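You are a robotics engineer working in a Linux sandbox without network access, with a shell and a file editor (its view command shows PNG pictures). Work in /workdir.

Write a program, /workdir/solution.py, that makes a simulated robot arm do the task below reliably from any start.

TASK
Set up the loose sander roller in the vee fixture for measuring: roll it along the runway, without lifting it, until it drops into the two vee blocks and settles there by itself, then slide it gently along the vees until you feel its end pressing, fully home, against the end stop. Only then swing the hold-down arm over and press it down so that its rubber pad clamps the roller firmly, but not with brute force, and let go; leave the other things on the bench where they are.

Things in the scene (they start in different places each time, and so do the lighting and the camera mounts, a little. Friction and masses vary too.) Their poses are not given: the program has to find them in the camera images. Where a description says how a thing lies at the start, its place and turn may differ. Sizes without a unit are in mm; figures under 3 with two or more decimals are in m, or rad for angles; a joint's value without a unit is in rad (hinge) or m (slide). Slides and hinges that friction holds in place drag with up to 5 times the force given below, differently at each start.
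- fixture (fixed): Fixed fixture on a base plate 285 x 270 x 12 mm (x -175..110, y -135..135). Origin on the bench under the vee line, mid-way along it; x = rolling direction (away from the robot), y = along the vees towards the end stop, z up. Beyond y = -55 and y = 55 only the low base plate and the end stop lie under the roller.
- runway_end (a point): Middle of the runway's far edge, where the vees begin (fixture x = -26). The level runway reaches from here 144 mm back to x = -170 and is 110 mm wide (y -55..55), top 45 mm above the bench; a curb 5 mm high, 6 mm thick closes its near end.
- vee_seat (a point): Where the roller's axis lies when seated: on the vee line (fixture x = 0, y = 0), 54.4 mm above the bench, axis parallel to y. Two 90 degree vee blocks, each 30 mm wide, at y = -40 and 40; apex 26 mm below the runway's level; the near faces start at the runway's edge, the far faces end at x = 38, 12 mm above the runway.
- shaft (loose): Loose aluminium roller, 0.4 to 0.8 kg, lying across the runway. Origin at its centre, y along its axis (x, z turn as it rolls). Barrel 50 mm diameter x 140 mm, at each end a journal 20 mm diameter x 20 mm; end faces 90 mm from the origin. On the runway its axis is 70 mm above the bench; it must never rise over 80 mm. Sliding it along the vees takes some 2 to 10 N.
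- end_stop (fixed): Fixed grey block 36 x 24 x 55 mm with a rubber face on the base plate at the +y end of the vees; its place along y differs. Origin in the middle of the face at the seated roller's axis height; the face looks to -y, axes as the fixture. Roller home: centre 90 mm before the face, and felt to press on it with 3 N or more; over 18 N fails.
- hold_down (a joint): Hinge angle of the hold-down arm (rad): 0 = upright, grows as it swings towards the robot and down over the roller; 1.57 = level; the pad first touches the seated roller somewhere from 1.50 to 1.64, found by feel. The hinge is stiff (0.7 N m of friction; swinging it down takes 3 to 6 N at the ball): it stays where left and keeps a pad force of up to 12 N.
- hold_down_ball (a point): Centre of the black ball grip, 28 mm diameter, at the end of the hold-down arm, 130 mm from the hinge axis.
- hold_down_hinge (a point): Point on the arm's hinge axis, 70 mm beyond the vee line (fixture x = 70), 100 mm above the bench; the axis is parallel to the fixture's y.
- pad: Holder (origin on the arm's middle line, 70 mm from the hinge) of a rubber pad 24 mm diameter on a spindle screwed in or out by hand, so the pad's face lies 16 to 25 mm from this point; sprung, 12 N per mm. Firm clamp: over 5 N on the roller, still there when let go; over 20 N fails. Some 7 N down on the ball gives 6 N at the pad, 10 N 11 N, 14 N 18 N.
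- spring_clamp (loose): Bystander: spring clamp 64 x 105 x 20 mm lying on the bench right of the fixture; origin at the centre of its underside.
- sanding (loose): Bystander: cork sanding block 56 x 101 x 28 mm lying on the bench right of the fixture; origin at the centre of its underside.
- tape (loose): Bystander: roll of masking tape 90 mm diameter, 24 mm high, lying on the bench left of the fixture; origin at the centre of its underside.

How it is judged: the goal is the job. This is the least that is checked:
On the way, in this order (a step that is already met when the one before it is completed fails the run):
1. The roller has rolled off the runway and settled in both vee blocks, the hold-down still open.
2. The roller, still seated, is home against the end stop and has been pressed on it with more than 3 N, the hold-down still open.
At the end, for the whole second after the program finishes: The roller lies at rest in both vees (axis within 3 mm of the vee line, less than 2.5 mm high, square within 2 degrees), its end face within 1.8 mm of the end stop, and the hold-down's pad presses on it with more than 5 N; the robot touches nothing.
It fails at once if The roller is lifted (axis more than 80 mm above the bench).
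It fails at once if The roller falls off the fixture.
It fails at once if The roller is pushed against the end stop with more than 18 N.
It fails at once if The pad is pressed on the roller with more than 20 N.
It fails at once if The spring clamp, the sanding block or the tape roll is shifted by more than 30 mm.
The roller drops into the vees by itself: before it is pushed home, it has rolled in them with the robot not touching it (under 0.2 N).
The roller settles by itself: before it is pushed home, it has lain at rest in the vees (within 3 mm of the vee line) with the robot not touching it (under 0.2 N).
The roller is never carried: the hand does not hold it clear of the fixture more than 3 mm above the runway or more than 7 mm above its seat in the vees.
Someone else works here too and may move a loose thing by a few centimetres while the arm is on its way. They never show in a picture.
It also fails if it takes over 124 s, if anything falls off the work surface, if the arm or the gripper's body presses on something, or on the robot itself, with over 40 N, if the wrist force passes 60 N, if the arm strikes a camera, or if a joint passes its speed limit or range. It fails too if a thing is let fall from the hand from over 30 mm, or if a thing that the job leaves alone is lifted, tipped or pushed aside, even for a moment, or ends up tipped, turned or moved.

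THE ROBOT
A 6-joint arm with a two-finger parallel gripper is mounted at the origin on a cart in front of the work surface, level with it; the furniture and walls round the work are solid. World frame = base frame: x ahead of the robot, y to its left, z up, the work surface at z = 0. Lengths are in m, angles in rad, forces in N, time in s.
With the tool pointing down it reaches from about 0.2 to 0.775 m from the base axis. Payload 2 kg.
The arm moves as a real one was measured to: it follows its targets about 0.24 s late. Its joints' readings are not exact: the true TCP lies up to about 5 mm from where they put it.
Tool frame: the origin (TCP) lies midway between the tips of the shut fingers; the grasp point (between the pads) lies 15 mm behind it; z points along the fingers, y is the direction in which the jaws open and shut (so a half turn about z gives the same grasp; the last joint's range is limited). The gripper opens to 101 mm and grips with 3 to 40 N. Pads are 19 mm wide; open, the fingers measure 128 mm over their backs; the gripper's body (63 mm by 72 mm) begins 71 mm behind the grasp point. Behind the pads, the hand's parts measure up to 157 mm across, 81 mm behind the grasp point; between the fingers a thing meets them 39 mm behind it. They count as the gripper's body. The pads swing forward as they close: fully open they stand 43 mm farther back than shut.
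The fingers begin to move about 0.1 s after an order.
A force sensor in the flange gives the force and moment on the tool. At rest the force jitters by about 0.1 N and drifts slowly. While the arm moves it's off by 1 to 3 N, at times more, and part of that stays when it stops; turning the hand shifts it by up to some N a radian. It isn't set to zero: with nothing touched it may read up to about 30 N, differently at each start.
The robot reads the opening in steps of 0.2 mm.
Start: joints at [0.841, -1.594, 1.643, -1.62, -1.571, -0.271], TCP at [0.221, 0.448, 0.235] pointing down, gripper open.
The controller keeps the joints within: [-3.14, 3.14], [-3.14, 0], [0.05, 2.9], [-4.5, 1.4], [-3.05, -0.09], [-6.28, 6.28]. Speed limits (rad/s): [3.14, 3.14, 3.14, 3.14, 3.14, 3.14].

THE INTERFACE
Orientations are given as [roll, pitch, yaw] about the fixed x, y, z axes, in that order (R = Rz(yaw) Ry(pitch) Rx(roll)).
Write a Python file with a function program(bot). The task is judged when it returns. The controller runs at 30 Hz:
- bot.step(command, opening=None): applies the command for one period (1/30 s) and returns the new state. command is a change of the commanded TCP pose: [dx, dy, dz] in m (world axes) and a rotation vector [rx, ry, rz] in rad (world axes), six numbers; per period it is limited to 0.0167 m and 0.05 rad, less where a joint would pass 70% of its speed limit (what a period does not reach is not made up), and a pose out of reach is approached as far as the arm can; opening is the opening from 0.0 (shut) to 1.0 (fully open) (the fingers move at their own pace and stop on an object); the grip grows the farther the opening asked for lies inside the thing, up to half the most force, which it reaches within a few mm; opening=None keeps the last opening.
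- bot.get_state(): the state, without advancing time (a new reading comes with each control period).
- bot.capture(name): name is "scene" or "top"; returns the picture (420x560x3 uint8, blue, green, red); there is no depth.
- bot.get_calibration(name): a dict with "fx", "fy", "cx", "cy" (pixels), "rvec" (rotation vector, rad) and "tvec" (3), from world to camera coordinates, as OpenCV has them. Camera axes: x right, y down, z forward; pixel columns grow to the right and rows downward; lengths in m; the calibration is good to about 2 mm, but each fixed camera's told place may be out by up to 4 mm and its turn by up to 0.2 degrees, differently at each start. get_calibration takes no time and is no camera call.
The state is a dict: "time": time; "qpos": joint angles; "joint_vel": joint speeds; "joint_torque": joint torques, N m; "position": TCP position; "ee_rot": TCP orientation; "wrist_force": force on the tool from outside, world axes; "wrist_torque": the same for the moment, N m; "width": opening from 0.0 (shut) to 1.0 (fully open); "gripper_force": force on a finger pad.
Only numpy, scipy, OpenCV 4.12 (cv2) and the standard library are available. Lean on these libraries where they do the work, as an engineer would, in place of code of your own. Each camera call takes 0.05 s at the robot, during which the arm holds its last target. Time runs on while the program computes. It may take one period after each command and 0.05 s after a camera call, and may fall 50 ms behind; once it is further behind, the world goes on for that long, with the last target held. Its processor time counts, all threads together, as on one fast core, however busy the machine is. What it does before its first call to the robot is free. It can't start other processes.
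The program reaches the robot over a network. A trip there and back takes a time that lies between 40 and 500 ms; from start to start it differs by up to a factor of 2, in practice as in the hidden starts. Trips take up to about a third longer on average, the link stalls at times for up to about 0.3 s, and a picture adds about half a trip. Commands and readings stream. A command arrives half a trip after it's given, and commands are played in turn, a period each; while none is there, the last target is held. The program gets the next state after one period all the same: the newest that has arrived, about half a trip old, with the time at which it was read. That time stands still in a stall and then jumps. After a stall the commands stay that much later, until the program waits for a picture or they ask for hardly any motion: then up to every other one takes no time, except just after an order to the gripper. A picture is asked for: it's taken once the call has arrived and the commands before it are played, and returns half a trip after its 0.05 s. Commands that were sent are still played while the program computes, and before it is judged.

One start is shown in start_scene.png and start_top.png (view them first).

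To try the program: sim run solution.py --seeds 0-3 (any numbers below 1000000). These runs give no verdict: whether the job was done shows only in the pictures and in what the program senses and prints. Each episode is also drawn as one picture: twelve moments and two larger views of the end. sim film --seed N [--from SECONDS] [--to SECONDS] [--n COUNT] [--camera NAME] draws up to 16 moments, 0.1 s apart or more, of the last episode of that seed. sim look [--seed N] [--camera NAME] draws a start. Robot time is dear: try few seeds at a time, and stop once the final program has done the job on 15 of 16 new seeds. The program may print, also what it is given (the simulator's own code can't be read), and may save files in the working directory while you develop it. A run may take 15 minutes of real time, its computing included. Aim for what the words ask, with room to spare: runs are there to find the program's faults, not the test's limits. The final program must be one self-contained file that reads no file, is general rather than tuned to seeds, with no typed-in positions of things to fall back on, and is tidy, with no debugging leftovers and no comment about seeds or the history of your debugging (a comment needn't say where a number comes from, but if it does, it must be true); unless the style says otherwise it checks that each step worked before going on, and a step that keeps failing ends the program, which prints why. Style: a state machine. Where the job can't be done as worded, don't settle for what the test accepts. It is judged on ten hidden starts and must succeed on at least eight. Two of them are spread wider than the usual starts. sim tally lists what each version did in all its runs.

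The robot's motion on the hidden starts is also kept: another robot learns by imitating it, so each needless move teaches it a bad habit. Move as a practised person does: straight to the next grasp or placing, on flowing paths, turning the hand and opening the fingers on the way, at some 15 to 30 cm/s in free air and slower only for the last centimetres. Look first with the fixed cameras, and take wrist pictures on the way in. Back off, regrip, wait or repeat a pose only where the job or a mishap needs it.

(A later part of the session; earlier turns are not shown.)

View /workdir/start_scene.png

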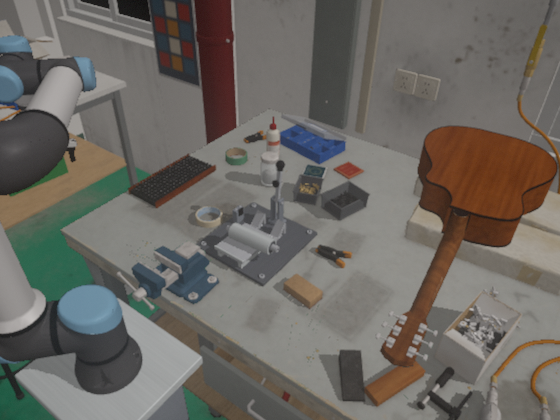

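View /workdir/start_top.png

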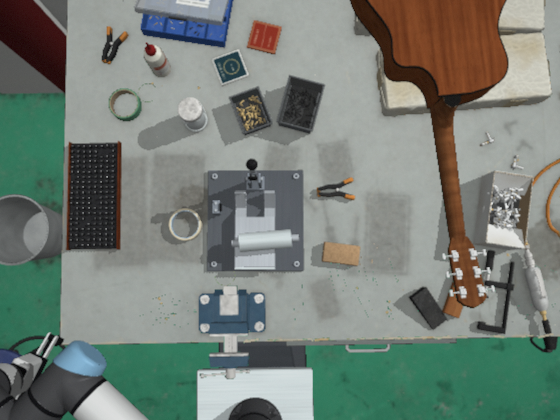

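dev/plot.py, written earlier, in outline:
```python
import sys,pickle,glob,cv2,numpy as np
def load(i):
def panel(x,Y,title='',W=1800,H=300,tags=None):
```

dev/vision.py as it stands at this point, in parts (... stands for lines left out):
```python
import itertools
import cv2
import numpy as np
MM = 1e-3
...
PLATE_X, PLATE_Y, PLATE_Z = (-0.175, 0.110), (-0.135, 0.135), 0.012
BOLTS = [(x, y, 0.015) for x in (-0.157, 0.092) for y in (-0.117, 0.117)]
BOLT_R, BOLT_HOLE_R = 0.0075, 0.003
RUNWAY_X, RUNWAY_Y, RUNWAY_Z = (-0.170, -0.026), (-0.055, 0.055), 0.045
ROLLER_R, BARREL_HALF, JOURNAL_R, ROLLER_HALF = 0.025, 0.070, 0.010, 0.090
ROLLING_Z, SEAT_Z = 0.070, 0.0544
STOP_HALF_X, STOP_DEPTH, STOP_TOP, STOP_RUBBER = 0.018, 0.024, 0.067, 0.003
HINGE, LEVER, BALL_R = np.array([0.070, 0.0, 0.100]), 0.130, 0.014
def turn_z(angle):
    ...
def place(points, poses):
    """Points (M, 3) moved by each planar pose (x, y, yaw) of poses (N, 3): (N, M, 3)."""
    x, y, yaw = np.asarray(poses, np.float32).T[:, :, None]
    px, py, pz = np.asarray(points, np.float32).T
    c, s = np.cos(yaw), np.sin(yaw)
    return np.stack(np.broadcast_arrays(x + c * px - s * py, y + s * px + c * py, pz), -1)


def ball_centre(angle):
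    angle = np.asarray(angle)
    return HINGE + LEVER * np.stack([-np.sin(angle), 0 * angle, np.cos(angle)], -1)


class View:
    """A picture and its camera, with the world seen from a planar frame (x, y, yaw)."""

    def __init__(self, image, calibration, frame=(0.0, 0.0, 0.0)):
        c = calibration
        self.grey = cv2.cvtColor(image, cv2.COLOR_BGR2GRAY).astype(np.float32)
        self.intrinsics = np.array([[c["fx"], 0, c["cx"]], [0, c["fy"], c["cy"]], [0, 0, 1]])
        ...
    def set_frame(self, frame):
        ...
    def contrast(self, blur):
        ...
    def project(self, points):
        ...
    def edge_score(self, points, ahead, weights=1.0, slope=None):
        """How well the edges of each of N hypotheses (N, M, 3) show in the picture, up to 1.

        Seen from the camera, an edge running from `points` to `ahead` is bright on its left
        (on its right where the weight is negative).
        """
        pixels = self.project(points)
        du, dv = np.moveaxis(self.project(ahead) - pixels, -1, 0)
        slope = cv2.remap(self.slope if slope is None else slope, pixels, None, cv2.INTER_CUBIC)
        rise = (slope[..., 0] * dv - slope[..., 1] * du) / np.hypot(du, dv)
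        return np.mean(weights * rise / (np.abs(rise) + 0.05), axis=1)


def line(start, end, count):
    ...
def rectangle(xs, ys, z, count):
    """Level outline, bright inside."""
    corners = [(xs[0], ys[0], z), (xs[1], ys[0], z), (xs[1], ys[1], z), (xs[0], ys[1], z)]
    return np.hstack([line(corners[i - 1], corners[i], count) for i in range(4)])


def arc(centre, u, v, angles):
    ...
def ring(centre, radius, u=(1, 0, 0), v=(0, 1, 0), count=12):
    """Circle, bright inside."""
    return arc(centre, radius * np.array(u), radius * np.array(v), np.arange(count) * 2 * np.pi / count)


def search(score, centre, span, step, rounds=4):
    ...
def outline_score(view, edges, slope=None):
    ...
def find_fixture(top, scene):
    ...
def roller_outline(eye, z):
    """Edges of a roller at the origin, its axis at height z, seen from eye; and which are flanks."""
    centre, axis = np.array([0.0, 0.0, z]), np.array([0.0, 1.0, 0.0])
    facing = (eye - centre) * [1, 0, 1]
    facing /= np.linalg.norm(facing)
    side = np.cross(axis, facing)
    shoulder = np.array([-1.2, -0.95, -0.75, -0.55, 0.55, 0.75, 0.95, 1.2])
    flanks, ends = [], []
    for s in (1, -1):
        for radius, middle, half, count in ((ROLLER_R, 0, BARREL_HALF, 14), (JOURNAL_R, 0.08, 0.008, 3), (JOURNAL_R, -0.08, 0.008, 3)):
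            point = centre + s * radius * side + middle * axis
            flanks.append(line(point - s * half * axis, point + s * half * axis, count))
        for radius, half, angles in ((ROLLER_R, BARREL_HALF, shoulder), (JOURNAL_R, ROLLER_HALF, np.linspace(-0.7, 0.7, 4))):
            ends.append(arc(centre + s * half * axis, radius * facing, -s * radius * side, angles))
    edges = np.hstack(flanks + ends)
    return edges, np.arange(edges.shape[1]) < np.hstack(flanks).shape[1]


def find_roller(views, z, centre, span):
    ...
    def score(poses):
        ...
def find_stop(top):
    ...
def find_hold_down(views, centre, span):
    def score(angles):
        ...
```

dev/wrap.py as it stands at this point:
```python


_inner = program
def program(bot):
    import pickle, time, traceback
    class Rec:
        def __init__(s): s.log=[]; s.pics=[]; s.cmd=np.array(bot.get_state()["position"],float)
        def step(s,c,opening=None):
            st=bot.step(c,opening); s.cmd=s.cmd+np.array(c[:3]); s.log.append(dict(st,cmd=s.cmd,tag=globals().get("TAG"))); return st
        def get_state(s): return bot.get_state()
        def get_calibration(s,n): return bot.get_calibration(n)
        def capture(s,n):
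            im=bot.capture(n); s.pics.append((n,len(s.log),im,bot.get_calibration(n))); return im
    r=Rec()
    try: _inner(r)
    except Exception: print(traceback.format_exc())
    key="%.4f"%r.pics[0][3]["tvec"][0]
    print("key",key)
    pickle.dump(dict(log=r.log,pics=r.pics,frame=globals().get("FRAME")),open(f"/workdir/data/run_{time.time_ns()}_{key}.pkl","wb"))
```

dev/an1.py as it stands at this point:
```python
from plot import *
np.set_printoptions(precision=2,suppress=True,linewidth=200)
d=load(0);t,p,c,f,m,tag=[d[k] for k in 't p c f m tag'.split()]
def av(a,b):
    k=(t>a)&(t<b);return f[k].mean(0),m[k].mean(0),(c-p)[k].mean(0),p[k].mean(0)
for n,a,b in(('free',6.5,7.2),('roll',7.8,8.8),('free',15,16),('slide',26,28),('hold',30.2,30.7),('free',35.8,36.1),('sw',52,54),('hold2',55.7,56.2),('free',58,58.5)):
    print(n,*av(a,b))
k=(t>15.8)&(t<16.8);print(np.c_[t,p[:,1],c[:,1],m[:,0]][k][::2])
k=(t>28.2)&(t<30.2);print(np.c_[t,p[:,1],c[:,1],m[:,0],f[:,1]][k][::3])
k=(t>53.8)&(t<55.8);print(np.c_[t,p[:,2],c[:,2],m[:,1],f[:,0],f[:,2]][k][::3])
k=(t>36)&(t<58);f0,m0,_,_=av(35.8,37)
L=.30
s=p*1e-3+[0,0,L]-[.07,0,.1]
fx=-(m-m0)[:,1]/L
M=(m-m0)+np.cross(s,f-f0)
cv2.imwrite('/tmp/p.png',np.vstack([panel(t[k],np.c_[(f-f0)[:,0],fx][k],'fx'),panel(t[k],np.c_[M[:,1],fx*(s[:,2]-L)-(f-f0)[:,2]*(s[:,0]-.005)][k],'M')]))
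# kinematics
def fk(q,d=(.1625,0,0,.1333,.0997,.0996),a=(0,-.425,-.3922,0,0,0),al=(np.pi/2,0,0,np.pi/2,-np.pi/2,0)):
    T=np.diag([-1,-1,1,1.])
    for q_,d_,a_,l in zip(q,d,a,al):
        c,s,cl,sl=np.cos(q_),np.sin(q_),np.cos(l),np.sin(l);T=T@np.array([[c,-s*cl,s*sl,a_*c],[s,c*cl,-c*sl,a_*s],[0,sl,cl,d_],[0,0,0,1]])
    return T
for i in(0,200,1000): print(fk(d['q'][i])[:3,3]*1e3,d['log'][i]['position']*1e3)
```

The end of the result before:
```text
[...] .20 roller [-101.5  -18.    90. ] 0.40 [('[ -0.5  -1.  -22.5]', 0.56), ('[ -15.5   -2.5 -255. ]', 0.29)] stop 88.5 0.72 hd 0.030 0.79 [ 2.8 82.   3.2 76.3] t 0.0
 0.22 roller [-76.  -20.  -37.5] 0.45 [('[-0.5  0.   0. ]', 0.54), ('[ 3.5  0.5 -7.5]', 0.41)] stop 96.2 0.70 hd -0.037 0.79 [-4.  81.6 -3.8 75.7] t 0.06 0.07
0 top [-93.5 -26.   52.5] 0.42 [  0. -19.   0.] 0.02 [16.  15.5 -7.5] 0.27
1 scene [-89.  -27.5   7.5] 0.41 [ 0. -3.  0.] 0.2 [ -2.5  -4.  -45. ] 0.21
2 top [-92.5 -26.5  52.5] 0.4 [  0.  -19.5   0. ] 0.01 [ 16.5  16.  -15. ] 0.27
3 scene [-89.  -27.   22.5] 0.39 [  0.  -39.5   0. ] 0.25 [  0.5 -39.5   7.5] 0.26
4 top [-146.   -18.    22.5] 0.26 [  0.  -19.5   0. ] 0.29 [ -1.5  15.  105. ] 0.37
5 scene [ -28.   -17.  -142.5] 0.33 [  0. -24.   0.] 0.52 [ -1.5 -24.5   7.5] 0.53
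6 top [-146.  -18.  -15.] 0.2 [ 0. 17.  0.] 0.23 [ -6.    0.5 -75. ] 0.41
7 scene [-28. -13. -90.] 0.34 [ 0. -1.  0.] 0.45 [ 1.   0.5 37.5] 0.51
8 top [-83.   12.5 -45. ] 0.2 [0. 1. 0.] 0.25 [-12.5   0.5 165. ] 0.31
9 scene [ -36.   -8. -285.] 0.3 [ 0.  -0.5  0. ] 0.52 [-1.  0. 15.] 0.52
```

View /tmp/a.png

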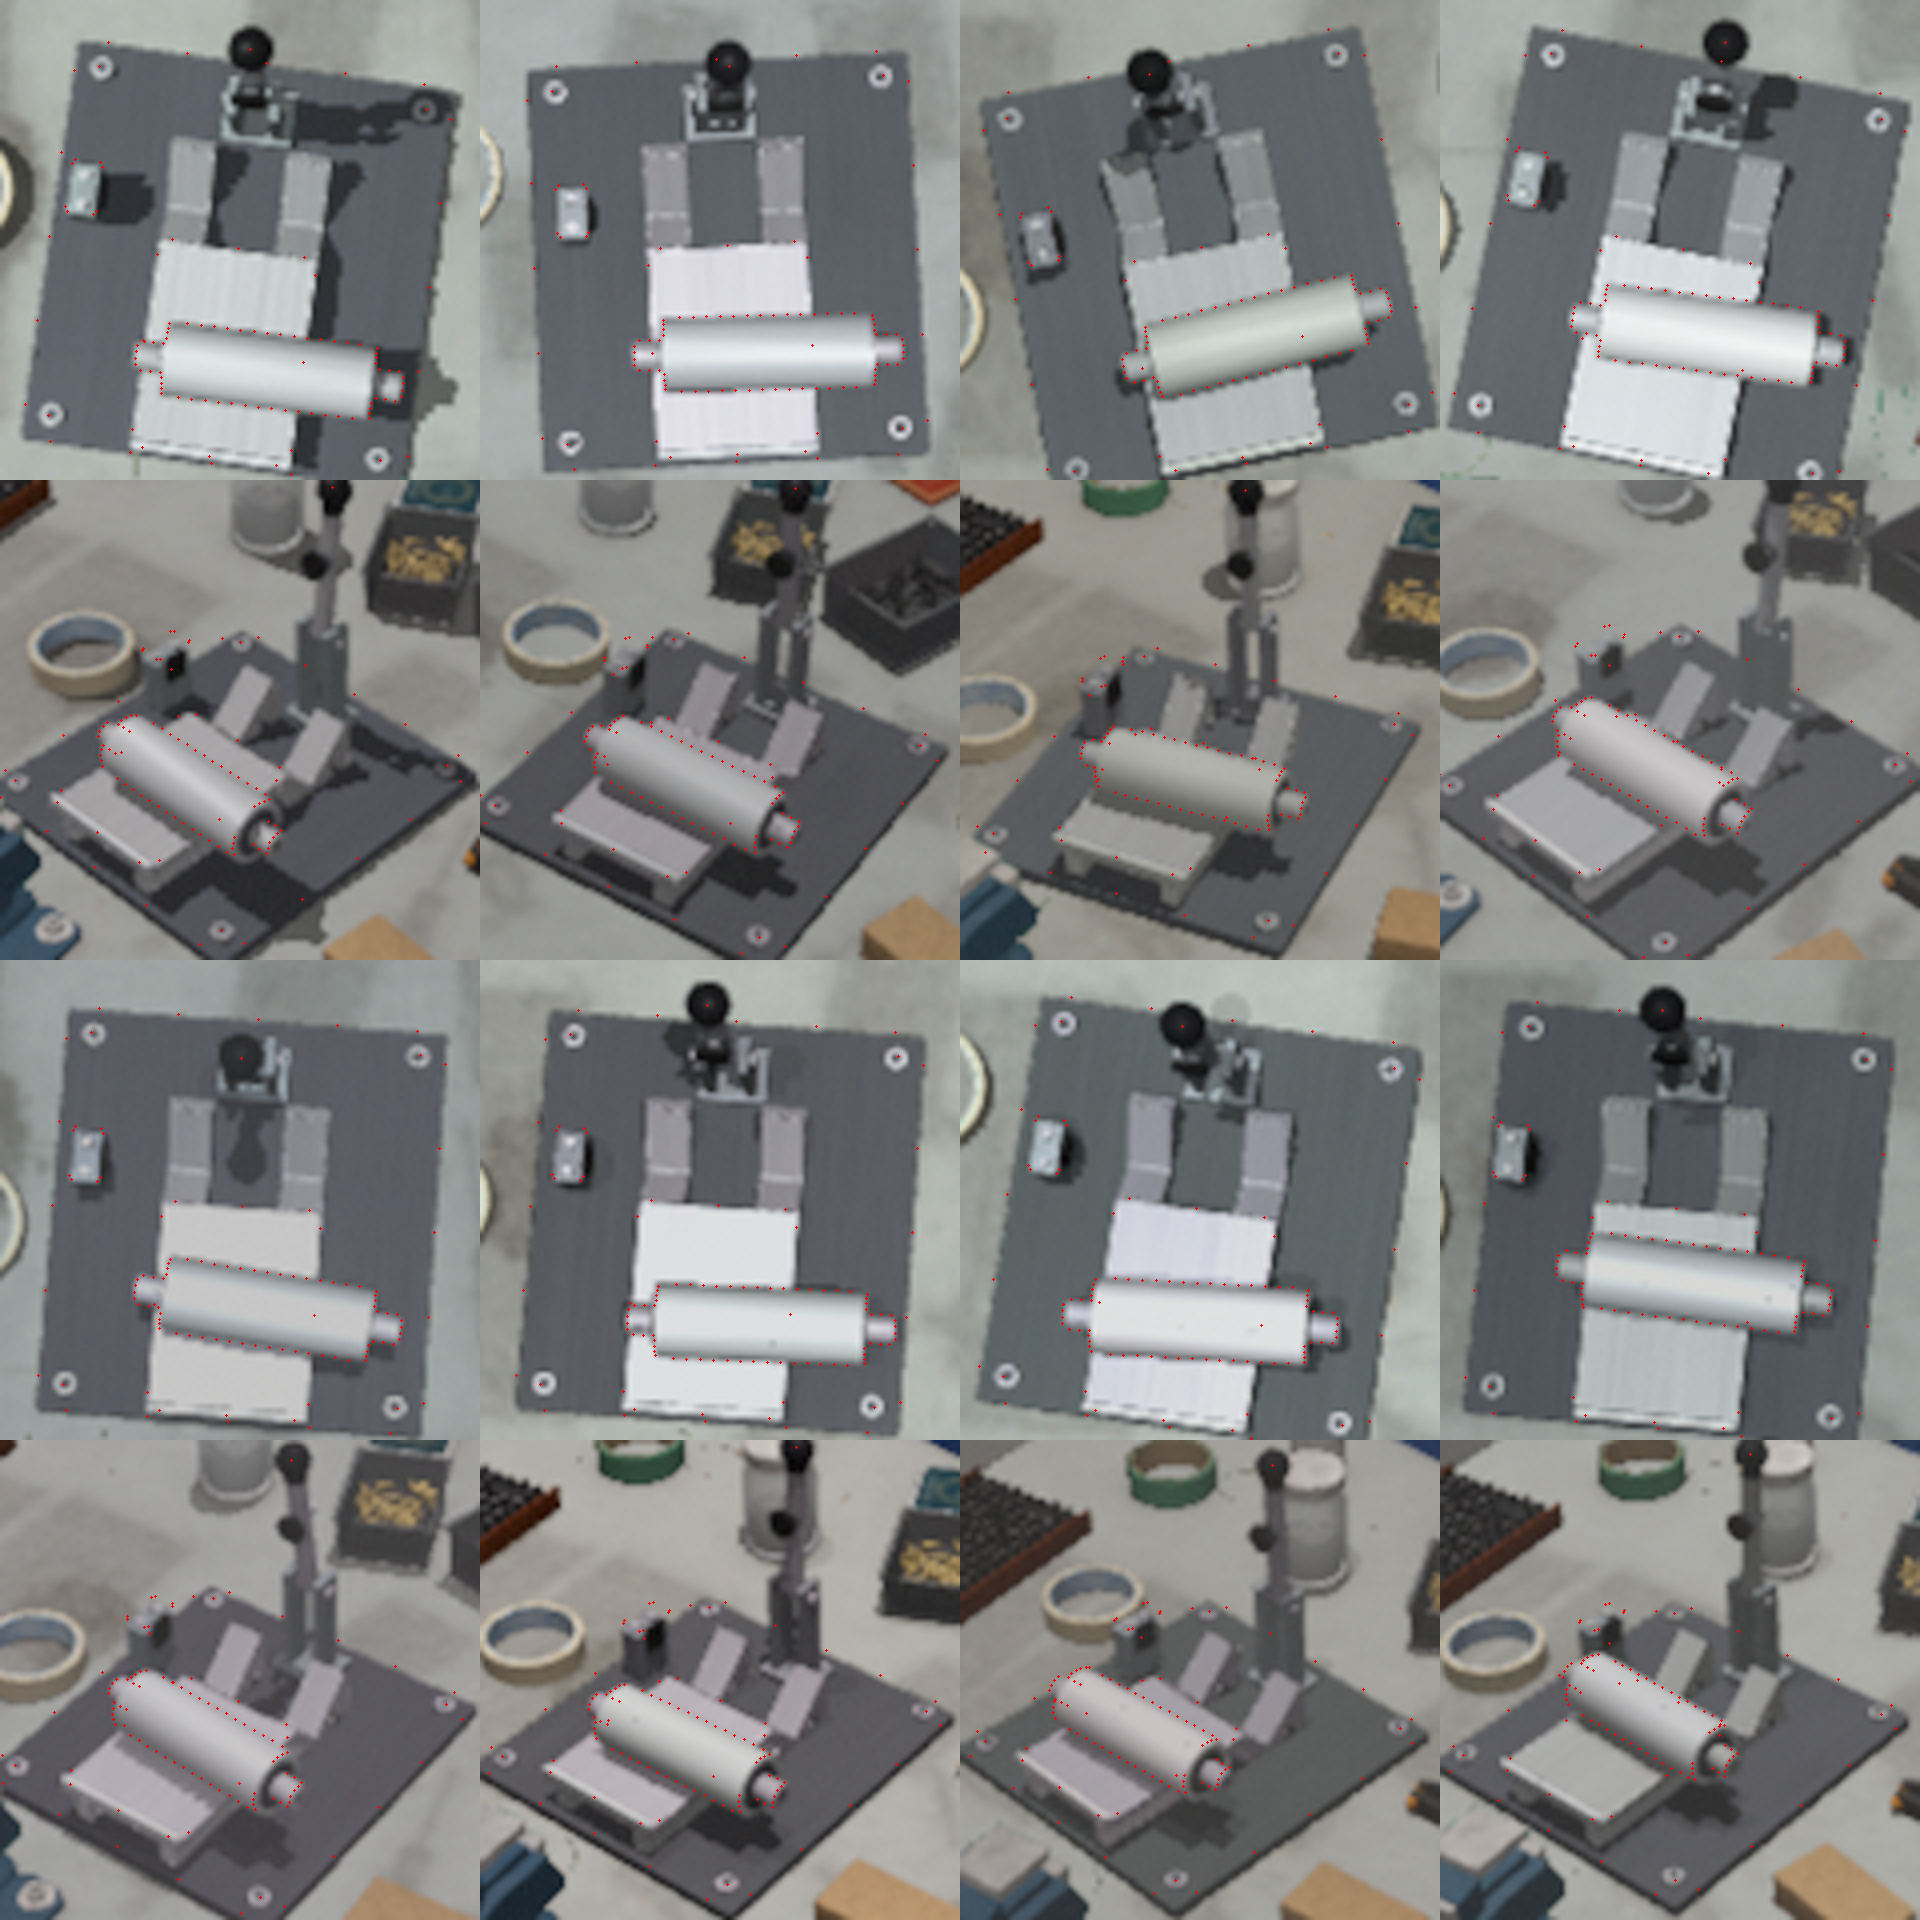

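```bash
cd /workdir; cat > solution.py <<'E'
"""Roll the sander roller into the vees, push it home and clamp it with the hold-down.

Everything is done with the shut fingertips, the hand leaning back by one fixed angle. Lengths
are in m and, unless said otherwise, in the fixture frame: x = rolling direction, y = towards
the end stop, z up.
"""
import cv2
import numpy as np
from scipy.spatial.transform import Rotation

DT = 1 / 30
X, Y, Z = np.eye(3)

# Fixture and roller.
PLATE_X, PLATE_Y, PLATE_Z = (-0.175, 0.110), (-0.135, 0.135), 0.012
BOLTS = [(x, y, 0.015) for x in (-0.157, 0.092) for y in (-0.117, 0.117)]
BOLT_R, BOLT_HOLE_R = 0.0075, 0.003
RUNWAY_X, RUNWAY_Y, RUNWAY_Z = (-0.170, -0.026), (-0.055, 0.055), 0.045
CURB_X, CURB_HEIGHT = -0.164, 0.005
VEE_INNER_Y = 0.025
ROLLER_R, BARREL_HALF, JOURNAL_R, ROLLER_HALF = 0.025, 0.070, 0.010, 0.090
ROLLING_Z, SEAT_Z = 0.070, 0.0544
STOP_HALF_X, STOP_DEPTH, STOP_RUBBER, STOP_TOP = 0.018, 0.024, 0.003, 0.067
HINGE, LEVER, PAD_LEVER, BALL_R = np.array([0.070, 0.0, 0.100]), 0.130, 0.070, 0.014
PAD_TOUCH_ANGLES = (1.50, 1.64)

# Hand. Leaning back, the fingers meet the roller below its axis, so that it rolls; upright,
# their friction would lock it and make it skid.
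LEAN = np.radians(24)
FINGER_AXIS = np.array([np.sin(LEAN), 0.0, -np.cos(LEAN)])
FINGER_FRONT = np.array([np.cos(LEAN), 0.0, np.sin(LEAN)])
TIP_HALF_X, TIP_HALF_Y = 0.0095, 0.0135
SENSOR_TO_TIP = 0.325           # lever of a fingertip force in the wrist moment
CLEARANCE = 0.014               # covers the errors of cameras and arm together

# Motion (m/s, m/s^2) and forces (N, N/m).
FREE_SPEED, NEAR_SPEED, ROLL_SPEED, SWING_SPEED, SLIDE_SPEED = 0.28, 0.16, 0.06, 0.08, 0.02
ACCELERATION = 0.7
TOUCH_FORCE, BUMP_FORCE, SWING_FORCE_LIMIT = 0.8, 15.0, 48.0
MOST_ROLLER_DRAG, MOST_STOP_PUSH, PAD_FORCE = 10.0, 15.5, 12.0
STOP_STIFFNESS, BALL_STIFFNESS = 7000.0, 2600.0     # with the give of the arm
ATTEMPTS = 3


class StepFailed(Exception):
    """A step did not work; `resume` names the state to try again from, if there is one."""

    def __init__(self, reason, resume=None):
        super().__init__(reason)
        self.resume = resume


# ---------------------------------------------------------------- geometry

def turn_z(angle):
    return Rotation.from_euler("z", angle).as_matrix()


def unit(vector):
    return vector / np.linalg.norm(vector)


def place(points, poses):
    """Points (M, 3) moved by each planar pose (x, y, yaw) of poses (N, 3): (N, M, 3)."""
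    x, y, yaw = np.asarray(poses, np.float32).T[:, :, None]
    px, py, pz = np.asarray(points, np.float32).T
    c, s = np.cos(yaw), np.sin(yaw)
    return np.stack(np.broadcast_arrays(x + c * px - s * py, y + s * px + c * py, pz), -1)


def along_lever(angle):
    return np.stack([-np.sin(angle), np.zeros_like(angle), np.cos(angle)], -1)


def ball_centre(angle):
    return HINGE + LEVER * along_lever(angle)


def tip_on_ball(angle):
    """TCP with the fingers behind the ball: on their rear face first, then on their rear edge."""
    if angle < LEAN:
        offset = BALL_R * (FINGER_FRONT + 1.5 * (LEAN - angle) * FINGER_AXIS)
    else:
        offset = BALL_R * np.array([np.cos(angle), 0.0, np.sin(angle)])
    return ball_centre(angle) + offset + TIP_HALF_X * FINGER_FRONT


# ---------------------------------------------------------------- vision

class View:
    """A picture and its camera, with the world seen from a planar frame (x, y, yaw)."""

    def __init__(self, image, calibration, frame=(0.0, 0.0, 0.0)):
        c = calibration
        self.grey = cv2.cvtColor(image, cv2.COLOR_BGR2GRAY).astype(np.float32)
        self.intrinsics = np.array([[c["fx"], 0, c["cx"]], [0, c["fy"], c["cy"]], [0, 0, 1]])
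        self.rotation = cv2.Rodrigues(np.asarray(c["rvec"], float))[0]
        self.translation = np.asarray(c["tvec"], float).ravel()
        self.set_frame(frame)
        self.slope = self.contrast(0.7)

    def set_frame(self, frame):
        rotation = self.rotation @ turn_z(frame[2])
        translation = self.translation + self.rotation @ [frame[0], frame[1], 0.0]
        self.matrix = (self.intrinsics @ np.c_[rotation, translation]).astype(np.float32)
        self.eye = -rotation.T @ translation

    def contrast(self, blur):
        """Brightness gradient as a share of the local brightness."""
        smooth = cv2.GaussianBlur(self.grey, (0, 0), blur)
        level = cv2.GaussianBlur(self.grey, (0, 0), 3 * blur) + 20
        return cv2.merge([cv2.Scharr(smooth, -1, *d, scale=blur / 32) / level for d in ((1, 0), (0, 1))])

    def project(self, points):
        q = cv2.transform(np.asarray(points, np.float32).reshape(1, -1, 3), self.matrix)[0]
        return (q[:, :2] / q[:, 2:]).reshape(*np.shape(points)[:-1], 2)

    def edge_score(self, points, ahead, weights=1.0, slope=None):
        """How well the edges of each of N hypotheses (N, M, 3) show in the picture, up to 1.

        Seen from the camera, an edge running from `points` to `ahead` is bright on its left
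        (on its right where the weight is negative).
        """
        pixels = self.project(points)
        du, dv = np.moveaxis(self.project(ahead) - pixels, -1, 0)
        slope = cv2.remap(self.slope if slope is None else slope, pixels, None, cv2.INTER_CUBIC)
        rise = (slope[..., 0] * dv - slope[..., 1] * du) / np.hypot(du, dv)
        return np.mean(weights * rise / (np.abs(rise) + 0.05), axis=1)


# Edges are arrays (2, M, 3): points, and points a little ahead. [::-1] swaps bright and dark.

def line(start, end, count):
    start, end = np.array(start), np.array(end)
    points = start + np.linspace(0.08, 0.92, count)[:, None] * (end - start)
    return np.stack([points, points + 0.001 * unit(end - start)])


def rectangle(xs, ys, z, count):
    """Level outline, bright inside."""
    corners = [(xs[0], ys[0], z), (xs[1], ys[0], z), (xs[1], ys[1], z), (xs[0], ys[1], z)]
    return np.hstack([line(corners[i - 1], corners[i], count) for i in range(4)])


def arc(centre, u, v, angles):
    return np.stack([centre + np.outer(np.cos(a), u) + np.outer(np.sin(a), v) for a in (angles, angles + 0.05)])


def ring(centre, radius, count, u=X, v=Y):
    """Circle, bright inside."""
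    return arc(centre, radius * u, radius * v, np.arange(count) * 2 * np.pi / count)


def search(score, centre, span, step, rounds=4):
    """Best parameters and their score: a grid over centre +- span, then finer grids round the best."""
    centre, span, step = (np.array(a, float) for a in (centre, span, step))
    for _ in range(rounds):
        axes = [c + d * np.arange(-round(s / d), round(s / d) + 1) for c, s, d in zip(centre, span, step)]
        grid = np.stack(np.meshgrid(*axes), -1).reshape(-1, len(axes))
        scores = np.concatenate([score(part) for part in np.array_split(grid, len(grid) // 4000 + 1)])
        centre, span, step = grid[scores.argmax()], np.minimum(span, step), step / 2
    return centre, float(scores.max())


def outline_score(view, edges, slope=None):
    return lambda poses: view.edge_score(place(edges[0], poses), place(edges[1], poses), slope=slope)


def find_fixture(top, scene):
    """The fixture's pose in the world as each camera has it: found by its outline, set by its bolts."""
    outline = np.hstack([rectangle(PLATE_X, PLATE_Y, PLATE_Z, 8)[::-1], rectangle(RUNWAY_X, RUNWAY_Y, RUNWAY_Z, 4)])
    bolts = np.hstack([edges for b in BOLTS for edges in (ring(b, BOLT_R, 12), ring(b, BOLT_HOLE_R, 6)[::-1])])
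    within_reach = (0.58, 0, 0), (0.2, 0.3, 0.6)
    rough, _ = search(outline_score(top, outline, top.contrast(3.0)), *within_reach, (0.014, 0.014, 0.1), 3)
    from_top, fit = search(outline_score(top, bolts), rough, (0.01, 0.01, 0.06), (0.002, 0.002, 0.012), 5)
    from_scene, _ = search(outline_score(scene, bolts), from_top, (0.018, 0.018, 0), (0.002, 0.002, 1), 5)
    return {"top": from_top, "scene": from_scene} if fit > 0.25 else None


def roller_outline(eye, z):
    """Edges of a roller at the origin, its axis at height z, seen from eye; and which are flanks."""
    centre = z * Z
    facing = unit((eye - centre) * [1, 0, 1])
    side = np.cross(Y, facing)
    journal = (BARREL_HALF + ROLLER_HALF) / 2
    lengths = (ROLLER_R, 0, BARREL_HALF, 14), (JOURNAL_R, journal, 0.008, 3), (JOURNAL_R, -journal, 0.008, 3)
    rims = ((ROLLER_R, BARREL_HALF, np.outer([-1, 1], np.linspace(0.55, 1.2, 4)).ravel()),
            (JOURNAL_R, ROLLER_HALF, np.linspace(-0.7, 0.7, 4)))
    flanks, ends = [], []
    for s in (1, -1):
        for radius, middle, half, count in lengths:
            point = centre + s * radius * side + middle * Y
            flanks.append(line(point - s * half * Y, point + s * half * Y, count))
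        for radius, half, angles in rims:
            ends.append(arc(centre + s * half * Y, radius * facing, -s * radius * side, angles))
    edges = np.hstack(flanks + ends)
    return edges, np.arange(edges.shape[1]) < np.hstack(flanks).shape[1]


def fit_roller(view, z, centre, span):
    """Pose and score of the roller. It is brighter than the plate, its flanks darker than the runway."""
    edges, flank = roller_outline(view.eye - [centre[0], centre[1], 0], z)

    def score(poses):
        points = place(edges[0], poses)
        rays = points - view.eye.astype(np.float32)
        x, y, _ = np.moveaxis(points + rays * (RUNWAY_Z - points[..., 2:]) / rays[..., 2:], -1, 0)
        over_runway = (RUNWAY_X[0] < x) & (x < RUNWAY_X[1]) & (RUNWAY_Y[0] < y) & (y < RUNWAY_Y[1])
        return view.edge_score(points, place(edges[1], poses), np.where(over_runway, -0.5 * flank, 1.0))

    return search(score, centre, span, (0.004, 0.004, 0.06))


def find_rolling_roller(view):
    """Pose (x, y, yaw) of the roller on the runway, or None."""
    pose, fit = fit_roller(view, ROLLING_Z, (-0.084, 0, 0), (0.06, 0.06, 0.3))
    return pose if fit > 0.3 else None


def find_seated_roller(view):
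    """y of the roller if it lies in the vees, or None."""
    pose, fit = fit_roller(view, SEAT_Z, (0, -0.02, 0), (0, 0.04, 0))
    return pose[1] if fit > 0.33 else None


def find_stop(top):
    """y of the end stop's face, or None."""
    edges = rectangle((-STOP_HALF_X, STOP_HALF_X), (STOP_RUBBER, STOP_DEPTH), STOP_TOP, 6)
    pose, fit = search(outline_score(top, edges), (0, 0.1, 0), (0, 0.025, 0), (1, 0.001, 1), 3)
    return pose[1] if fit > 0.35 else None


def find_hold_down(views, centre, span):
    """Hinge angle of the hold-down, from the outline of its black ball, or None."""
    def score(angles):
        total = 0
        for view in views:
            sight = view.eye - ball_centre(centre)
            u = unit(np.cross(Y, sight))
            rim = ring(0, BALL_R, 24, u, unit(np.cross(sight, u)))[::-1]
            total += view.edge_score(ball_centre(angles) + rim[0], ball_centre(angles) + rim[1])
        return total / len(views)

    angle, fit = search(score, [centre], [span], [0.01], 3)
    return angle[0] if fit > 0.35 else None


# ---------------------------------------------------------------- motion

def rounded_path(start, legs):
    """Closely spaced points and their speed limits along legs (end, speed, rounding of the corner there)."""
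    corners = np.array([start] + [leg[0] for leg in legs], float)
    points, limits = [corners[0]], [legs[0][1]]

    def add(a, b, c, first, last):
        t = np.linspace(0, 1, int((np.linalg.norm(b - a) + np.linalg.norm(c - b)) / 0.0005) + 2)[1:, None]
        points.extend((1 - t) ** 2 * a + 2 * t * (1 - t) * b + t ** 2 * c)
        limits.extend(first + t[:, 0] * (last - first))

    for i, (_, speed, rounding) in enumerate(legs, 1):
        here, corner = points[-1], corners[i]
        if i == len(legs):
            add(here, (here + corner) / 2, corner, speed, speed)
            break
        back, on = here - corner, corners[i + 1] - corner
        enter = corner + back * min(rounding / (np.linalg.norm(back) + 1e-9), 0.95)
        leave = corner + on * min(rounding / (np.linalg.norm(on) + 1e-9), 0.5)
        add(here, (here + enter) / 2, enter, speed, speed)
        add(enter, corner, leave, speed, legs[i][1])
    points, limits = np.array(points), np.array(limits)
    distinct = np.r_[True, np.linalg.norm(np.diff(points, axis=0), axis=1) > 1e-7]
    return points[distinct], limits[distinct]


def timed_path(points, limits, first_speed, last_speed):
    """One point per period, within the speed limits and the acceleration; and the share done at each."""
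    steps = np.linalg.norm(np.diff(points, axis=0), axis=1)
    distance = np.r_[0, np.cumsum(steps)]
    bend = np.linalg.norm(np.gradient(np.gradient(points, distance, axis=0), distance, axis=0), axis=1)
    squared = np.minimum(limits ** 2, ACCELERATION / (bend + 1e-9))
    squared[0], squared[-1] = first_speed ** 2, last_speed ** 2
    gain = 2 * ACCELERATION * distance
    squared = gain + np.minimum.accumulate(squared - gain)
    squared = np.minimum.accumulate((squared + gain)[::-1])[::-1] - gain
    speed = np.sqrt(np.maximum(squared, 1e-6))
    time = np.r_[0, np.cumsum(2 * steps / (speed[1:] + speed[:-1]))]
    ticks = np.linspace(0, time[-1], int(time[-1] / DT) + 2)[1:]
    return np.stack([np.interp(ticks, time, p) for p in points.T], -1), ticks / time[-1]


class Arm:
    """The robot, commanded and read in the fixture frame."""

    def __init__(self, bot, frame):
        self.bot = bot
        self.axes, self.origin = turn_z(frame[2]), np.array([frame[0], frame[1], 0.0])
        self.states = [bot.get_state()]
        self.targets = [self.position]
        self.delays = [0.8]
        self.speed = 0.0
        wanted = Rotation.from_euler("xyz", [np.pi, -LEAN, frame[2]])
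        self.turn_left = (wanted * Rotation.from_euler("xyz", self.states[0]["ee_rot"]).inv()).as_rotvec()
        self.zero_force()

    @property
    def time(self):
        return self.states[-1]["time"]

    @property
    def target(self):
        return self.targets[-1]

    @property
    def position(self):
        return (self.states[-1]["position"] - self.origin) @ self.axes

    @property
    def delay(self):
        """Time from giving a target to reading that the arm is there."""
        return float(np.median(self.delays[-25:]))

    def wrench(self, count):
        return np.median([[s["wrist_force"], s["wrist_torque"]] for s in self.states[-count:]], axis=0) @ self.axes

    def zero_force(self):
        self.bias = self.wrench(20)

    def force(self):
        """Force on the fingertips. Across the fingers it is taken from the much quieter moment."""
        force, moment = self.wrench(3) - self.bias
        return np.cross(moment, FINGER_AXIS) / SENSOR_TO_TIP + (force @ FINGER_AXIS) * FINGER_AXIS

    def step(self, target, turn=(0.0, 0.0, 0.0)):
        change = target - self.target
        self.speed = np.linalg.norm(change) / DT
        self.states.append(self.bot.step([*(self.axes @ change), *turn], 0.0))
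        self.targets.append(np.array(target, float))
        recent = np.array(self.targets[-50:])
        nearest = np.linalg.norm(recent - self.position, axis=1).argmin()
        if 0 < nearest < len(recent) - 1 and np.linalg.norm(recent[nearest + 1] - recent[nearest - 1]) > 0.024 * DT:
            self.delays.append(self.time - self.states[nearest - len(recent)]["time"])

    def move(self, *legs, end_speed=0.0):
        """Flow along legs (end, speed, corner rounding). The first move also turns the hand."""
        points, shares = timed_path(*rounded_path(self.target, legs), self.speed, end_speed)
        turn, self.turn_left = self.turn_left, np.zeros(3)
        turned = np.r_[0, shares ** 2 * (3 - 2 * shares)]
        armed = False
        for point, part in zip(points, np.diff(turned)):
            self.step(point, part * turn)
            loaded = np.linalg.norm(self.force()) > BUMP_FORCE
            if loaded and armed:
                self.back_out()
                raise StepFailed("the hand ran into something")
            armed = armed or not loaded
        self.speed = end_speed

    def back_out(self):
        """Retrace the latest targets to a little before where the arm was last read."""
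        for point in self.targets[:-int(self.delay / DT) - 12:-1]:
            self.step(point)


class Push:
    """Advance along a path against steady drag until a stiff stop takes a wanted force.

    Readings lag the targets, so the target is never farther ahead of the one now felt than the
    stop, if met at once, would turn into the force still wanted.
    """

    def __init__(self, arm, start, stiffness):
        self.arm, self.stiffness = arm, stiffness
        self.place = self.acting = start
        self.times, self.places, self.sliding = [], [], []
        self.touched_at, self.drag, self.load = None, None, 0.0

    def feel(self, load, near_stop):
        """Take in a reading of the load. The drag is held once the load rises near the stop."""
        self.times.append(self.arm.time)
        self.places.append(self.place)
        self.acting, self.load = np.interp(self.arm.time - self.arm.delay, self.times, self.places), load
        if self.touched_at is None:
            self.touched_at = self.acting if load > TOUCH_FORCE else None
        elif self.acting > self.touched_at + 0.002:
            self.sliding.append((self.acting, load))
        earlier = [force for place, force in self.sliding if place < self.acting - 6.0 / self.stiffness]
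        if len(earlier) >= 3 and not (near_stop and self.drag is not None and load > self.drag + 1.5):
            self.drag = float(np.median(earlier[-20:]))

    def advance(self, top_speed, earliest, rise, wanted):
        """The next place. The stop lies beyond `earliest`; it takes `rise` now and should take `wanted`."""
        creep = 0.85 * wanted / self.stiffness / self.arm.delay
        braking = creep + max(earliest - self.place, 0) / 0.2
        speed = min(top_speed, braking, self.arm.speed + 0.2 * ACCELERATION * DT)
        room = max(self.acting, earliest) + (wanted - max(rise, 0)) / self.stiffness - self.place
        self.place += np.clip(room, 0, speed * DT)
        return self.place


# ---------------------------------------------------------------- the job

class Job:
    """The state machine: each state is a method that returns the name of the next."""

    def __init__(self, bot):
        self.bot = bot
        self.frames = self.arm = self.roller = self.seated_y = self.stop_y = self.angle = None

    def run(self):
        state, visits = "survey", {}
        while state != "done":
            visits[state] = visits.get(state, 0) + 1
            try:
                if visits[state] > ATTEMPTS:
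                    raise StepFailed(f"no success in {ATTEMPTS} attempts")
                state = getattr(self, state)()
            except StepFailed as failure:
                if failure.resume is None:
                    print(f"Stopped at '{state}': {failure}")
                    return
                print(f"'{state}' failed: {failure}")
                state = failure.resume
        print("Done: the roller is seated, home and clamped.")

    def look(self, camera):
        frame = self.frames[camera] if self.frames else (0.0, 0.0, 0.0)
        return View(self.bot.capture(camera), self.bot.get_calibration(camera), frame)

    def arrival_y(self):
        """Where along the vees the roller will drop in, rolling the way it points."""
        x, y, yaw = self.roller
        return y + (RUNWAY_X[1] - x) * np.tan(yaw)

    def survey(self):
        """Find the fixture, and on it the roller, the end stop and the hold-down."""
        self.frames = None
        top, scene = self.look("top"), self.look("scene")
        self.frames = find_fixture(top, scene)
        if self.frames is None:
            raise StepFailed("the fixture is not to be seen", "survey")
        # Parts are measured against the fixture in the same picture, so the camera's error drops out.
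        top.set_frame(self.frames["top"])
        scene.set_frame(self.frames["scene"])
        self.roller, self.stop_y = find_rolling_roller(top), find_stop(top)
        self.angle = find_hold_down([top, scene], 0.0, 0.5)
        for name, found in (("roller", self.roller), ("end stop", self.stop_y), ("open hold-down", self.angle)):
            if found is None:
                raise StepFailed(f"the {name} is not to be seen", "survey")
        self.arm = Arm(self.bot, 0.65 * self.frames["top"] + 0.35 * self.frames["scene"])
        return "approach"

    def behind_roller(self, z):
        x, y, _ = self.roller
        return np.array([x - ROLLER_R - TIP_HALF_X - CLEARANCE, y, z])

    def approach(self):
        """Come in above and behind the roller, and look whether it has been moved meanwhile."""
        hover = self.behind_roller(ROLLING_Z + ROLLER_R + CLEARANCE)
        height = np.clip(self.arm.target[2], hover[2] + 0.01, hover[2] + 0.1)
        self.arm.move(((*hover[:2], height), FREE_SPEED, 0.2), (hover, FREE_SPEED, 0))
        roller = find_rolling_roller(self.look("top"))
        if roller is None:
            raise StepFailed("the roller is not to be seen on the runway", "approach")
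        self.roller = roller
        least, most = VEE_INNER_Y + 0.003 - BARREL_HALF, self.stop_y - ROLLER_HALF - 0.005
        return "roll" if least < self.arrival_y() < most else "line_up"

    def line_up(self):
        """The roller would miss a vee block or foul the end stop: nudge it lengthwise first."""
        x, y, yaw = self.roller
        shift = (VEE_INNER_Y - BARREL_HALF + self.stop_y - ROLLER_HALF) / 2 - self.arrival_y()
        way = np.sign(shift) * (turn_z(yaw) @ Y)
        touch = np.array([x, y, ROLLING_Z - 0.007]) - (ROLLER_HALF + TIP_HALF_Y) * way
        start, end = touch - CLEARANCE * way, touch + abs(shift) * way
        above = (self.arm.target[2] - touch[2]) * Z
        self.arm.move((start + above, NEAR_SPEED, 0.02), (start, NEAR_SPEED, 0.005), (end, 1.5 * SLIDE_SPEED, 0))
        self.arm.move((end - 0.008 * way, NEAR_SPEED, 0.005), (end - 0.008 * way + above, NEAR_SPEED, 0))
        self.roller = self.roller + shift * Y
        return "approach"

    def roll(self):
        """Roll the roller over the runway's edge, stopping short of its seat, and head for its end."""
        arm, y = self.arm, self.arrival_y()
        z = RUNWAY_Z + 0.0105
        start = self.behind_roller(z)
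        legs = []
        if np.linalg.norm((start - arm.target)[:2]) > 0.005:
            legs.append(((*start[:2], arm.target[2]), NEAR_SPEED, 0.015))
        past_curb = CURB_X + TIP_HALF_X + 0.008
        if start[0] < past_curb:
            legs += [(start + CURB_HEIGHT * Z, NEAR_SPEED, 0.008), ((past_curb + 0.008, start[1], z), ROLL_SPEED, 0.004)]
        else:
            legs.append((start, NEAR_SPEED, 0.012))
        end = np.array([RUNWAY_X[1] - 0.021, y, z])
        beside = np.array([end[0] - 0.003, y - ROLLER_HALF - TIP_HALF_Y - CLEARANCE - 0.005, z + 0.006])
        arm.zero_force()
        arm.move(*legs, (end, ROLL_SPEED, 0.003), (beside, NEAR_SPEED, 0))
        return "check_seat"

    def check_seat(self):
        """See that the roller has settled in the vees, and where along them."""
        top = self.look("top")
        self.seated_y = find_seated_roller(top)
        if self.seated_y is not None:
            return "push_home"
        roller = find_rolling_roller(top)
        if roller is None:
            raise StepFailed("the roller is neither in the vees nor on the runway", "check_seat")
        self.roller = roller
        self.arm.move(((*self.arm.target[:2], ROLLING_Z + ROLLER_R + CLEARANCE), NEAR_SPEED, 0))
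        raise StepFailed("the roller is still on the runway", "approach")

    def push_home(self):
        """Slide the roller by its end until the end stop is felt on top of the drag in the vees."""
        arm, z = self.arm, SEAT_Z - 0.007
        gap = self.stop_y - ROLLER_HALF - self.seated_y
        free_y = self.seated_y - ROLLER_HALF - TIP_HALF_Y - CLEARANCE
        outside = np.array([arm.target[0], free_y - 0.005, arm.target[2]])
        legs = [(outside, NEAR_SPEED, 0.005)] if arm.target[1] > free_y else []
        arm.move(*legs, ((0, free_y - 0.005, z), NEAR_SPEED, 0.005), ((0, free_y + 0.002, z), 2 * SLIDE_SPEED, 0),
                 end_speed=SLIDE_SPEED)
        arm.zero_force()
        push, earliest, slack = Push(arm, arm.target[1], STOP_STIFFNESS), 0.0, 0.0035
        while True:
            push.feel(-arm.force()[1], push.acting > earliest)
            if push.touched_at is None:
                free_y, loaded_y = max(free_y, arm.position[1]), None
            elif loaded_y is None:
                loaded_y = arm.position[1]
            earliest = free_y + gap - slack
            # At rest the drag may pass to the stop, so the more drag, the less is added to it.
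            drag = MOST_ROLLER_DRAG if push.drag is None else push.drag
            wanted = max(min(9.0 - 0.35 * drag, MOST_STOP_PUSH - drag), 4.0)
            if push.load - drag > 0.9 * wanted:
                break
            missed = loaded_y is None and free_y > self.seated_y - ROLLER_HALF + CLEARANCE
            if missed or loaded_y is not None and arm.position[1] > loaded_y + gap + 3 * slack:
                self.leave_roller("the roller was not felt" if missed else "the end stop was not felt")
            arm.step(np.array([0, push.advance(SLIDE_SPEED, earliest, push.load - drag, wanted), z]))
        short = gap - (arm.position[1] - free_y)
        if short > 2 * slack:
            self.leave_roller(f"the roller stuck {1000 * short:.0f} mm short of the end stop")
        print(f"Home after {1000 * (gap - short):.1f} mm (gap seen: {1000 * gap:.1f} mm): "
              f"drag {drag:.1f} N, {push.load - drag:.1f} N more on the stop")
        return "reach_ball"

    def leave_roller(self, reason):
        """Take the hand off the roller's end, to where the roller can be seen again."""
        back = np.array([0, self.seated_y - ROLLER_HALF - TIP_HALF_Y - CLEARANCE - 0.005, self.arm.target[2]])
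        self.arm.move((back, NEAR_SPEED, 0.005), (back + [-0.05, 0, 0.014], NEAR_SPEED, 0))
        raise StepFailed(reason, "check_seat")

    def reach_ball(self):
        """Come off the roller's end and round the hold-down's side to behind its ball."""
        arm = self.arm
        facing = max(self.angle, LEAN)
        back = np.array([np.cos(facing), 0.0, np.sin(facing)])
        behind = tip_on_ball(self.angle) + (CLEARANCE + 0.008) * back
        off = arm.target - 0.012 * Y
        arm.move((off, NEAR_SPEED, 0.007), (off + 0.05 * Z, FREE_SPEED, 0.04), (behind - 0.09 * Y, FREE_SPEED, 0.05),
                 (behind, FREE_SPEED, 0.014), (tip_on_ball(self.angle - 0.07), 0.05, 0), end_speed=0.04)
        return "clamp"

    def clamp(self):
        """Swing the hold-down over and press until the pad is felt on top of the hinge's drag."""
        arm = self.arm
        arm.zero_force()
        push = Push(arm, LEVER * (self.angle - 0.07), BALL_STIFFNESS)
        earliest, latest = LEVER * PAD_TOUCH_ANGLES[0] - 0.006, LEVER * PAD_TOUCH_ANGLES[1] + 0.018
        wanted, give = PAD_FORCE * PAD_LEVER / LEVER, 0.0
        while True:
            force, angle = arm.force(), push.acting / LEVER
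            moment = np.cross(arm.position - TIP_HALF_X * FINGER_FRONT - HINGE, force)[1]
            near = push.acting > earliest
            push.feel(moment / LEVER, near)
            rise = push.load - push.drag if near and push.drag is not None else 0.0
            if rise > 0.9 * wanted:
                break
            if np.linalg.norm(force) > SWING_FORCE_LIMIT:
                self.leave_ball("the hold-down is jammed")
            if push.touched_at is None and angle > self.angle + 0.2:
                self.leave_ball("the ball was not felt")
            if push.acting > latest:
                self.leave_ball("the pad was not felt on the roller")
            # Yield along the lever, so that an error in the hinge's place does not wedge the fingers.
            give = np.clip(give + 1e-4 * (force @ along_lever(angle)) * DT, -0.007, 0.007)
            speed = SWING_SPEED * np.clip(14.0 / (np.linalg.norm(force) + 1.0), 0.4, 1.0)
            if push.place < LEVER * self.angle + 0.006:
                speed = 0.04
            angle = push.advance(speed, earliest, rise, wanted) / LEVER
            arm.step(tip_on_ball(angle) + give * along_lever(angle))
        print(f"Clamped at {angle:.2f} rad: drag {push.drag:.1f} N, {rise * LEVER / PAD_LEVER:.1f} N on the pad")
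        return "let_go"

    def leave_ball(self, reason):
        """Take the hand off the ball and out to the side, and see where the hold-down stands."""
        arm = self.arm
        arm.back_out()
        off = arm.target + 0.02 * unit(X + Z)
        arm.move((off, NEAR_SPEED, 0.008), (off - 0.1 * Y, NEAR_SPEED, 0))
        self.angle = find_hold_down([self.look("top")], 0.6, 1.1)
        raise StepFailed(reason, "reach_ball" if self.angle is not None and self.angle < 1.3 else None)

    def let_go(self):
        """Lift off the ball and see that the hold-down has stayed down on a roller that is home."""
        arm = self.arm
        arm.move((arm.target + 0.006 * Z, 0.04, 0.002), (arm.target + 0.07 * Z, FREE_SPEED, 0))
        scene = self.look("scene")
        angle, y = find_hold_down([scene], 0.8, 1.0), find_seated_roller(scene)
        if angle is None or angle < PAD_TOUCH_ANGLES[0] - 0.05:
            raise StepFailed("the hold-down is not seen to be down")
        if y is None or abs(self.stop_y - ROLLER_HALF - y) > 0.005:
            raise StepFailed("the roller is not seen to be home")
        return "done"


def program(bot):
    Job(bot).run()
E
cat > dev/wrap.py <<'E'


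_inner = program
def _tag(name):
    f=getattr(Job,name)
    def g(self):
        global TAG,FRAME,JOB
        TAG=name; JOB=self
        try: return f(self)
        finally:
            if self.arm: FRAME=np.r_[self.arm.origin[:2],self.frames['top'][2]]
            if name=='survey' and self.arm: print('frame',(FRAME*1e3).round(0),'scene-top',((self.frames['scene']-self.frames['top'])[:2]*1e3).round(1),'roller',(self.roller*1e3).round(1),'stop %.1f hd %.3f'%(self.stop_y*1e3,self.angle))
            if name=='approach': print('relook',(self.roller*1e3).round(1),'arrive %.1f'%(self.arrival_y()*1e3),'delay %.2f'%self.arm.delay)
            if name=='check_seat': print('seated',self.seated_y)
    setattr(Job,name,g)
for _n in "survey approach line_up roll check_seat push_home reach_ball clamp let_go".split(): _tag(_n)
def program(bot):
    import pickle, time, traceback
    class Rec:
        def __init__(s): s.log=[]; s.pics=[]; s.cmd=np.array(bot.get_state()["position"],float)
        def step(s,c,opening=None):
            st=bot.step(c,opening); s.cmd=s.cmd+np.array(c[:3]); s.log.append(dict(st,cmd=s.cmd,tag=globals().get("TAG"))); return st
        def get_state(s): return bot.get_state()
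        def get_calibration(s,n): return bot.get_calibration(n)
        def capture(s,n):
            im=bot.capture(n); s.pics.append((n,len(s.log),im,bot.get_calibration(n))); return im
    r=Rec()
    try:
        _inner(r)
        if 'EXTRA' in globals(): EXTRA(JOB)
    except Exception: print(traceback.format_exc())
    key="%.4f"%r.pics[0][3]["tvec"][0]
    print("key",key)
    pickle.dump(dict(log=r.log,pics=r.pics,frame=globals().get("FRAME")),open(f"/workdir/data/run_{time.time_ns()}_{key}.pkl","wb"))
E
cat > dev/mock.py <<'E'
# kinematic stand-in for catching coding errors without robot time
import sys,pickle,glob,numpy as np
sys.path.insert(0,'/workdir');sys.path.insert(0,'/workdir/dev')
import solution as S
from plot import load
d=load(0)
class Bot:
    def __init__(s): s.c=[np.array([.2214,.4483,.235])];s.n=0;s.p=s.c[0];s.f=np.zeros(3);s.ry=-.024;s.a=.0575
    def get_state(s):
        R=S.turn_z(.178);return dict(time=len(s.c)/30,position=s.p,ee_rot=[np.pi,0,1.112],wrist_force=R@s.f,wrist_torque=R@np.cross(.325*S.FINGER_AXIS,s.f))
    def step(s,c,o):
        s.c.append(s.c[-1]+c[:3]);s.p=s.c[max(len(s.c)-17,0)];p=(s.p-J.arm.origin)@J.arm.axes;s.f=np.zeros(3)
        e=p[1]+.1035
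        if abs(p[0])<.01 and p[2]<.06 and e>s.ry-1e-4 and e<.02: s.ry=max(s.ry,min(e,0));s.f[1]=-4-max(e,0)*6400
        if abs(p[1])<.01 and p[2]>.09 and len(s.c)>250:
            E=p-.0095*S.FINGER_FRONT-S.HINGE;a=np.arctan2(-E[0],E[2])+.107
            if a>s.a-.002: s.a=max(s.a,min(a,1.58));s.f=(8+max(a-1.58,0)*.13*2400)*np.array([np.cos(a),0,np.sin(a)])
        return s.get_state()
    def capture(s,n): s.n+=1;return d['pics'][[0,1,0,4,9][s.n-1]][2]
    def get_calibration(s,n): return d['pics'][n=='scene'][3]
_f=S.find_seated_roller;S.find_seated_roller=lambda v:-.024 if b.n==4 else _f(v)
b=Bot();J=S.Job(b);J.run();T=np.array(J.arm.targets);print(len(T)/30,J.arm.delay)
from plot import panel;import cv2
t=np.arange(len(T))/30;cv2.imwrite('/tmp/p.png',np.vstack([panel(t,T*1e3),panel(t[1:],np.linalg.norm(np.diff(T,axis=0),axis=1)*30e3)]))
E
python3 dev/mock.py
```

View /tmp/p.png

```text
Home after 25.1 mm (gap seen: 23.5 mm): drag 4.0 N, 6.9 N more on the stop
Clamped at 1.60 rad: drag 8.0 N, 11.3 N on the pad
Done: the roller is seated, home and clamped.
22.666666666666668 0.5333333333333332
```

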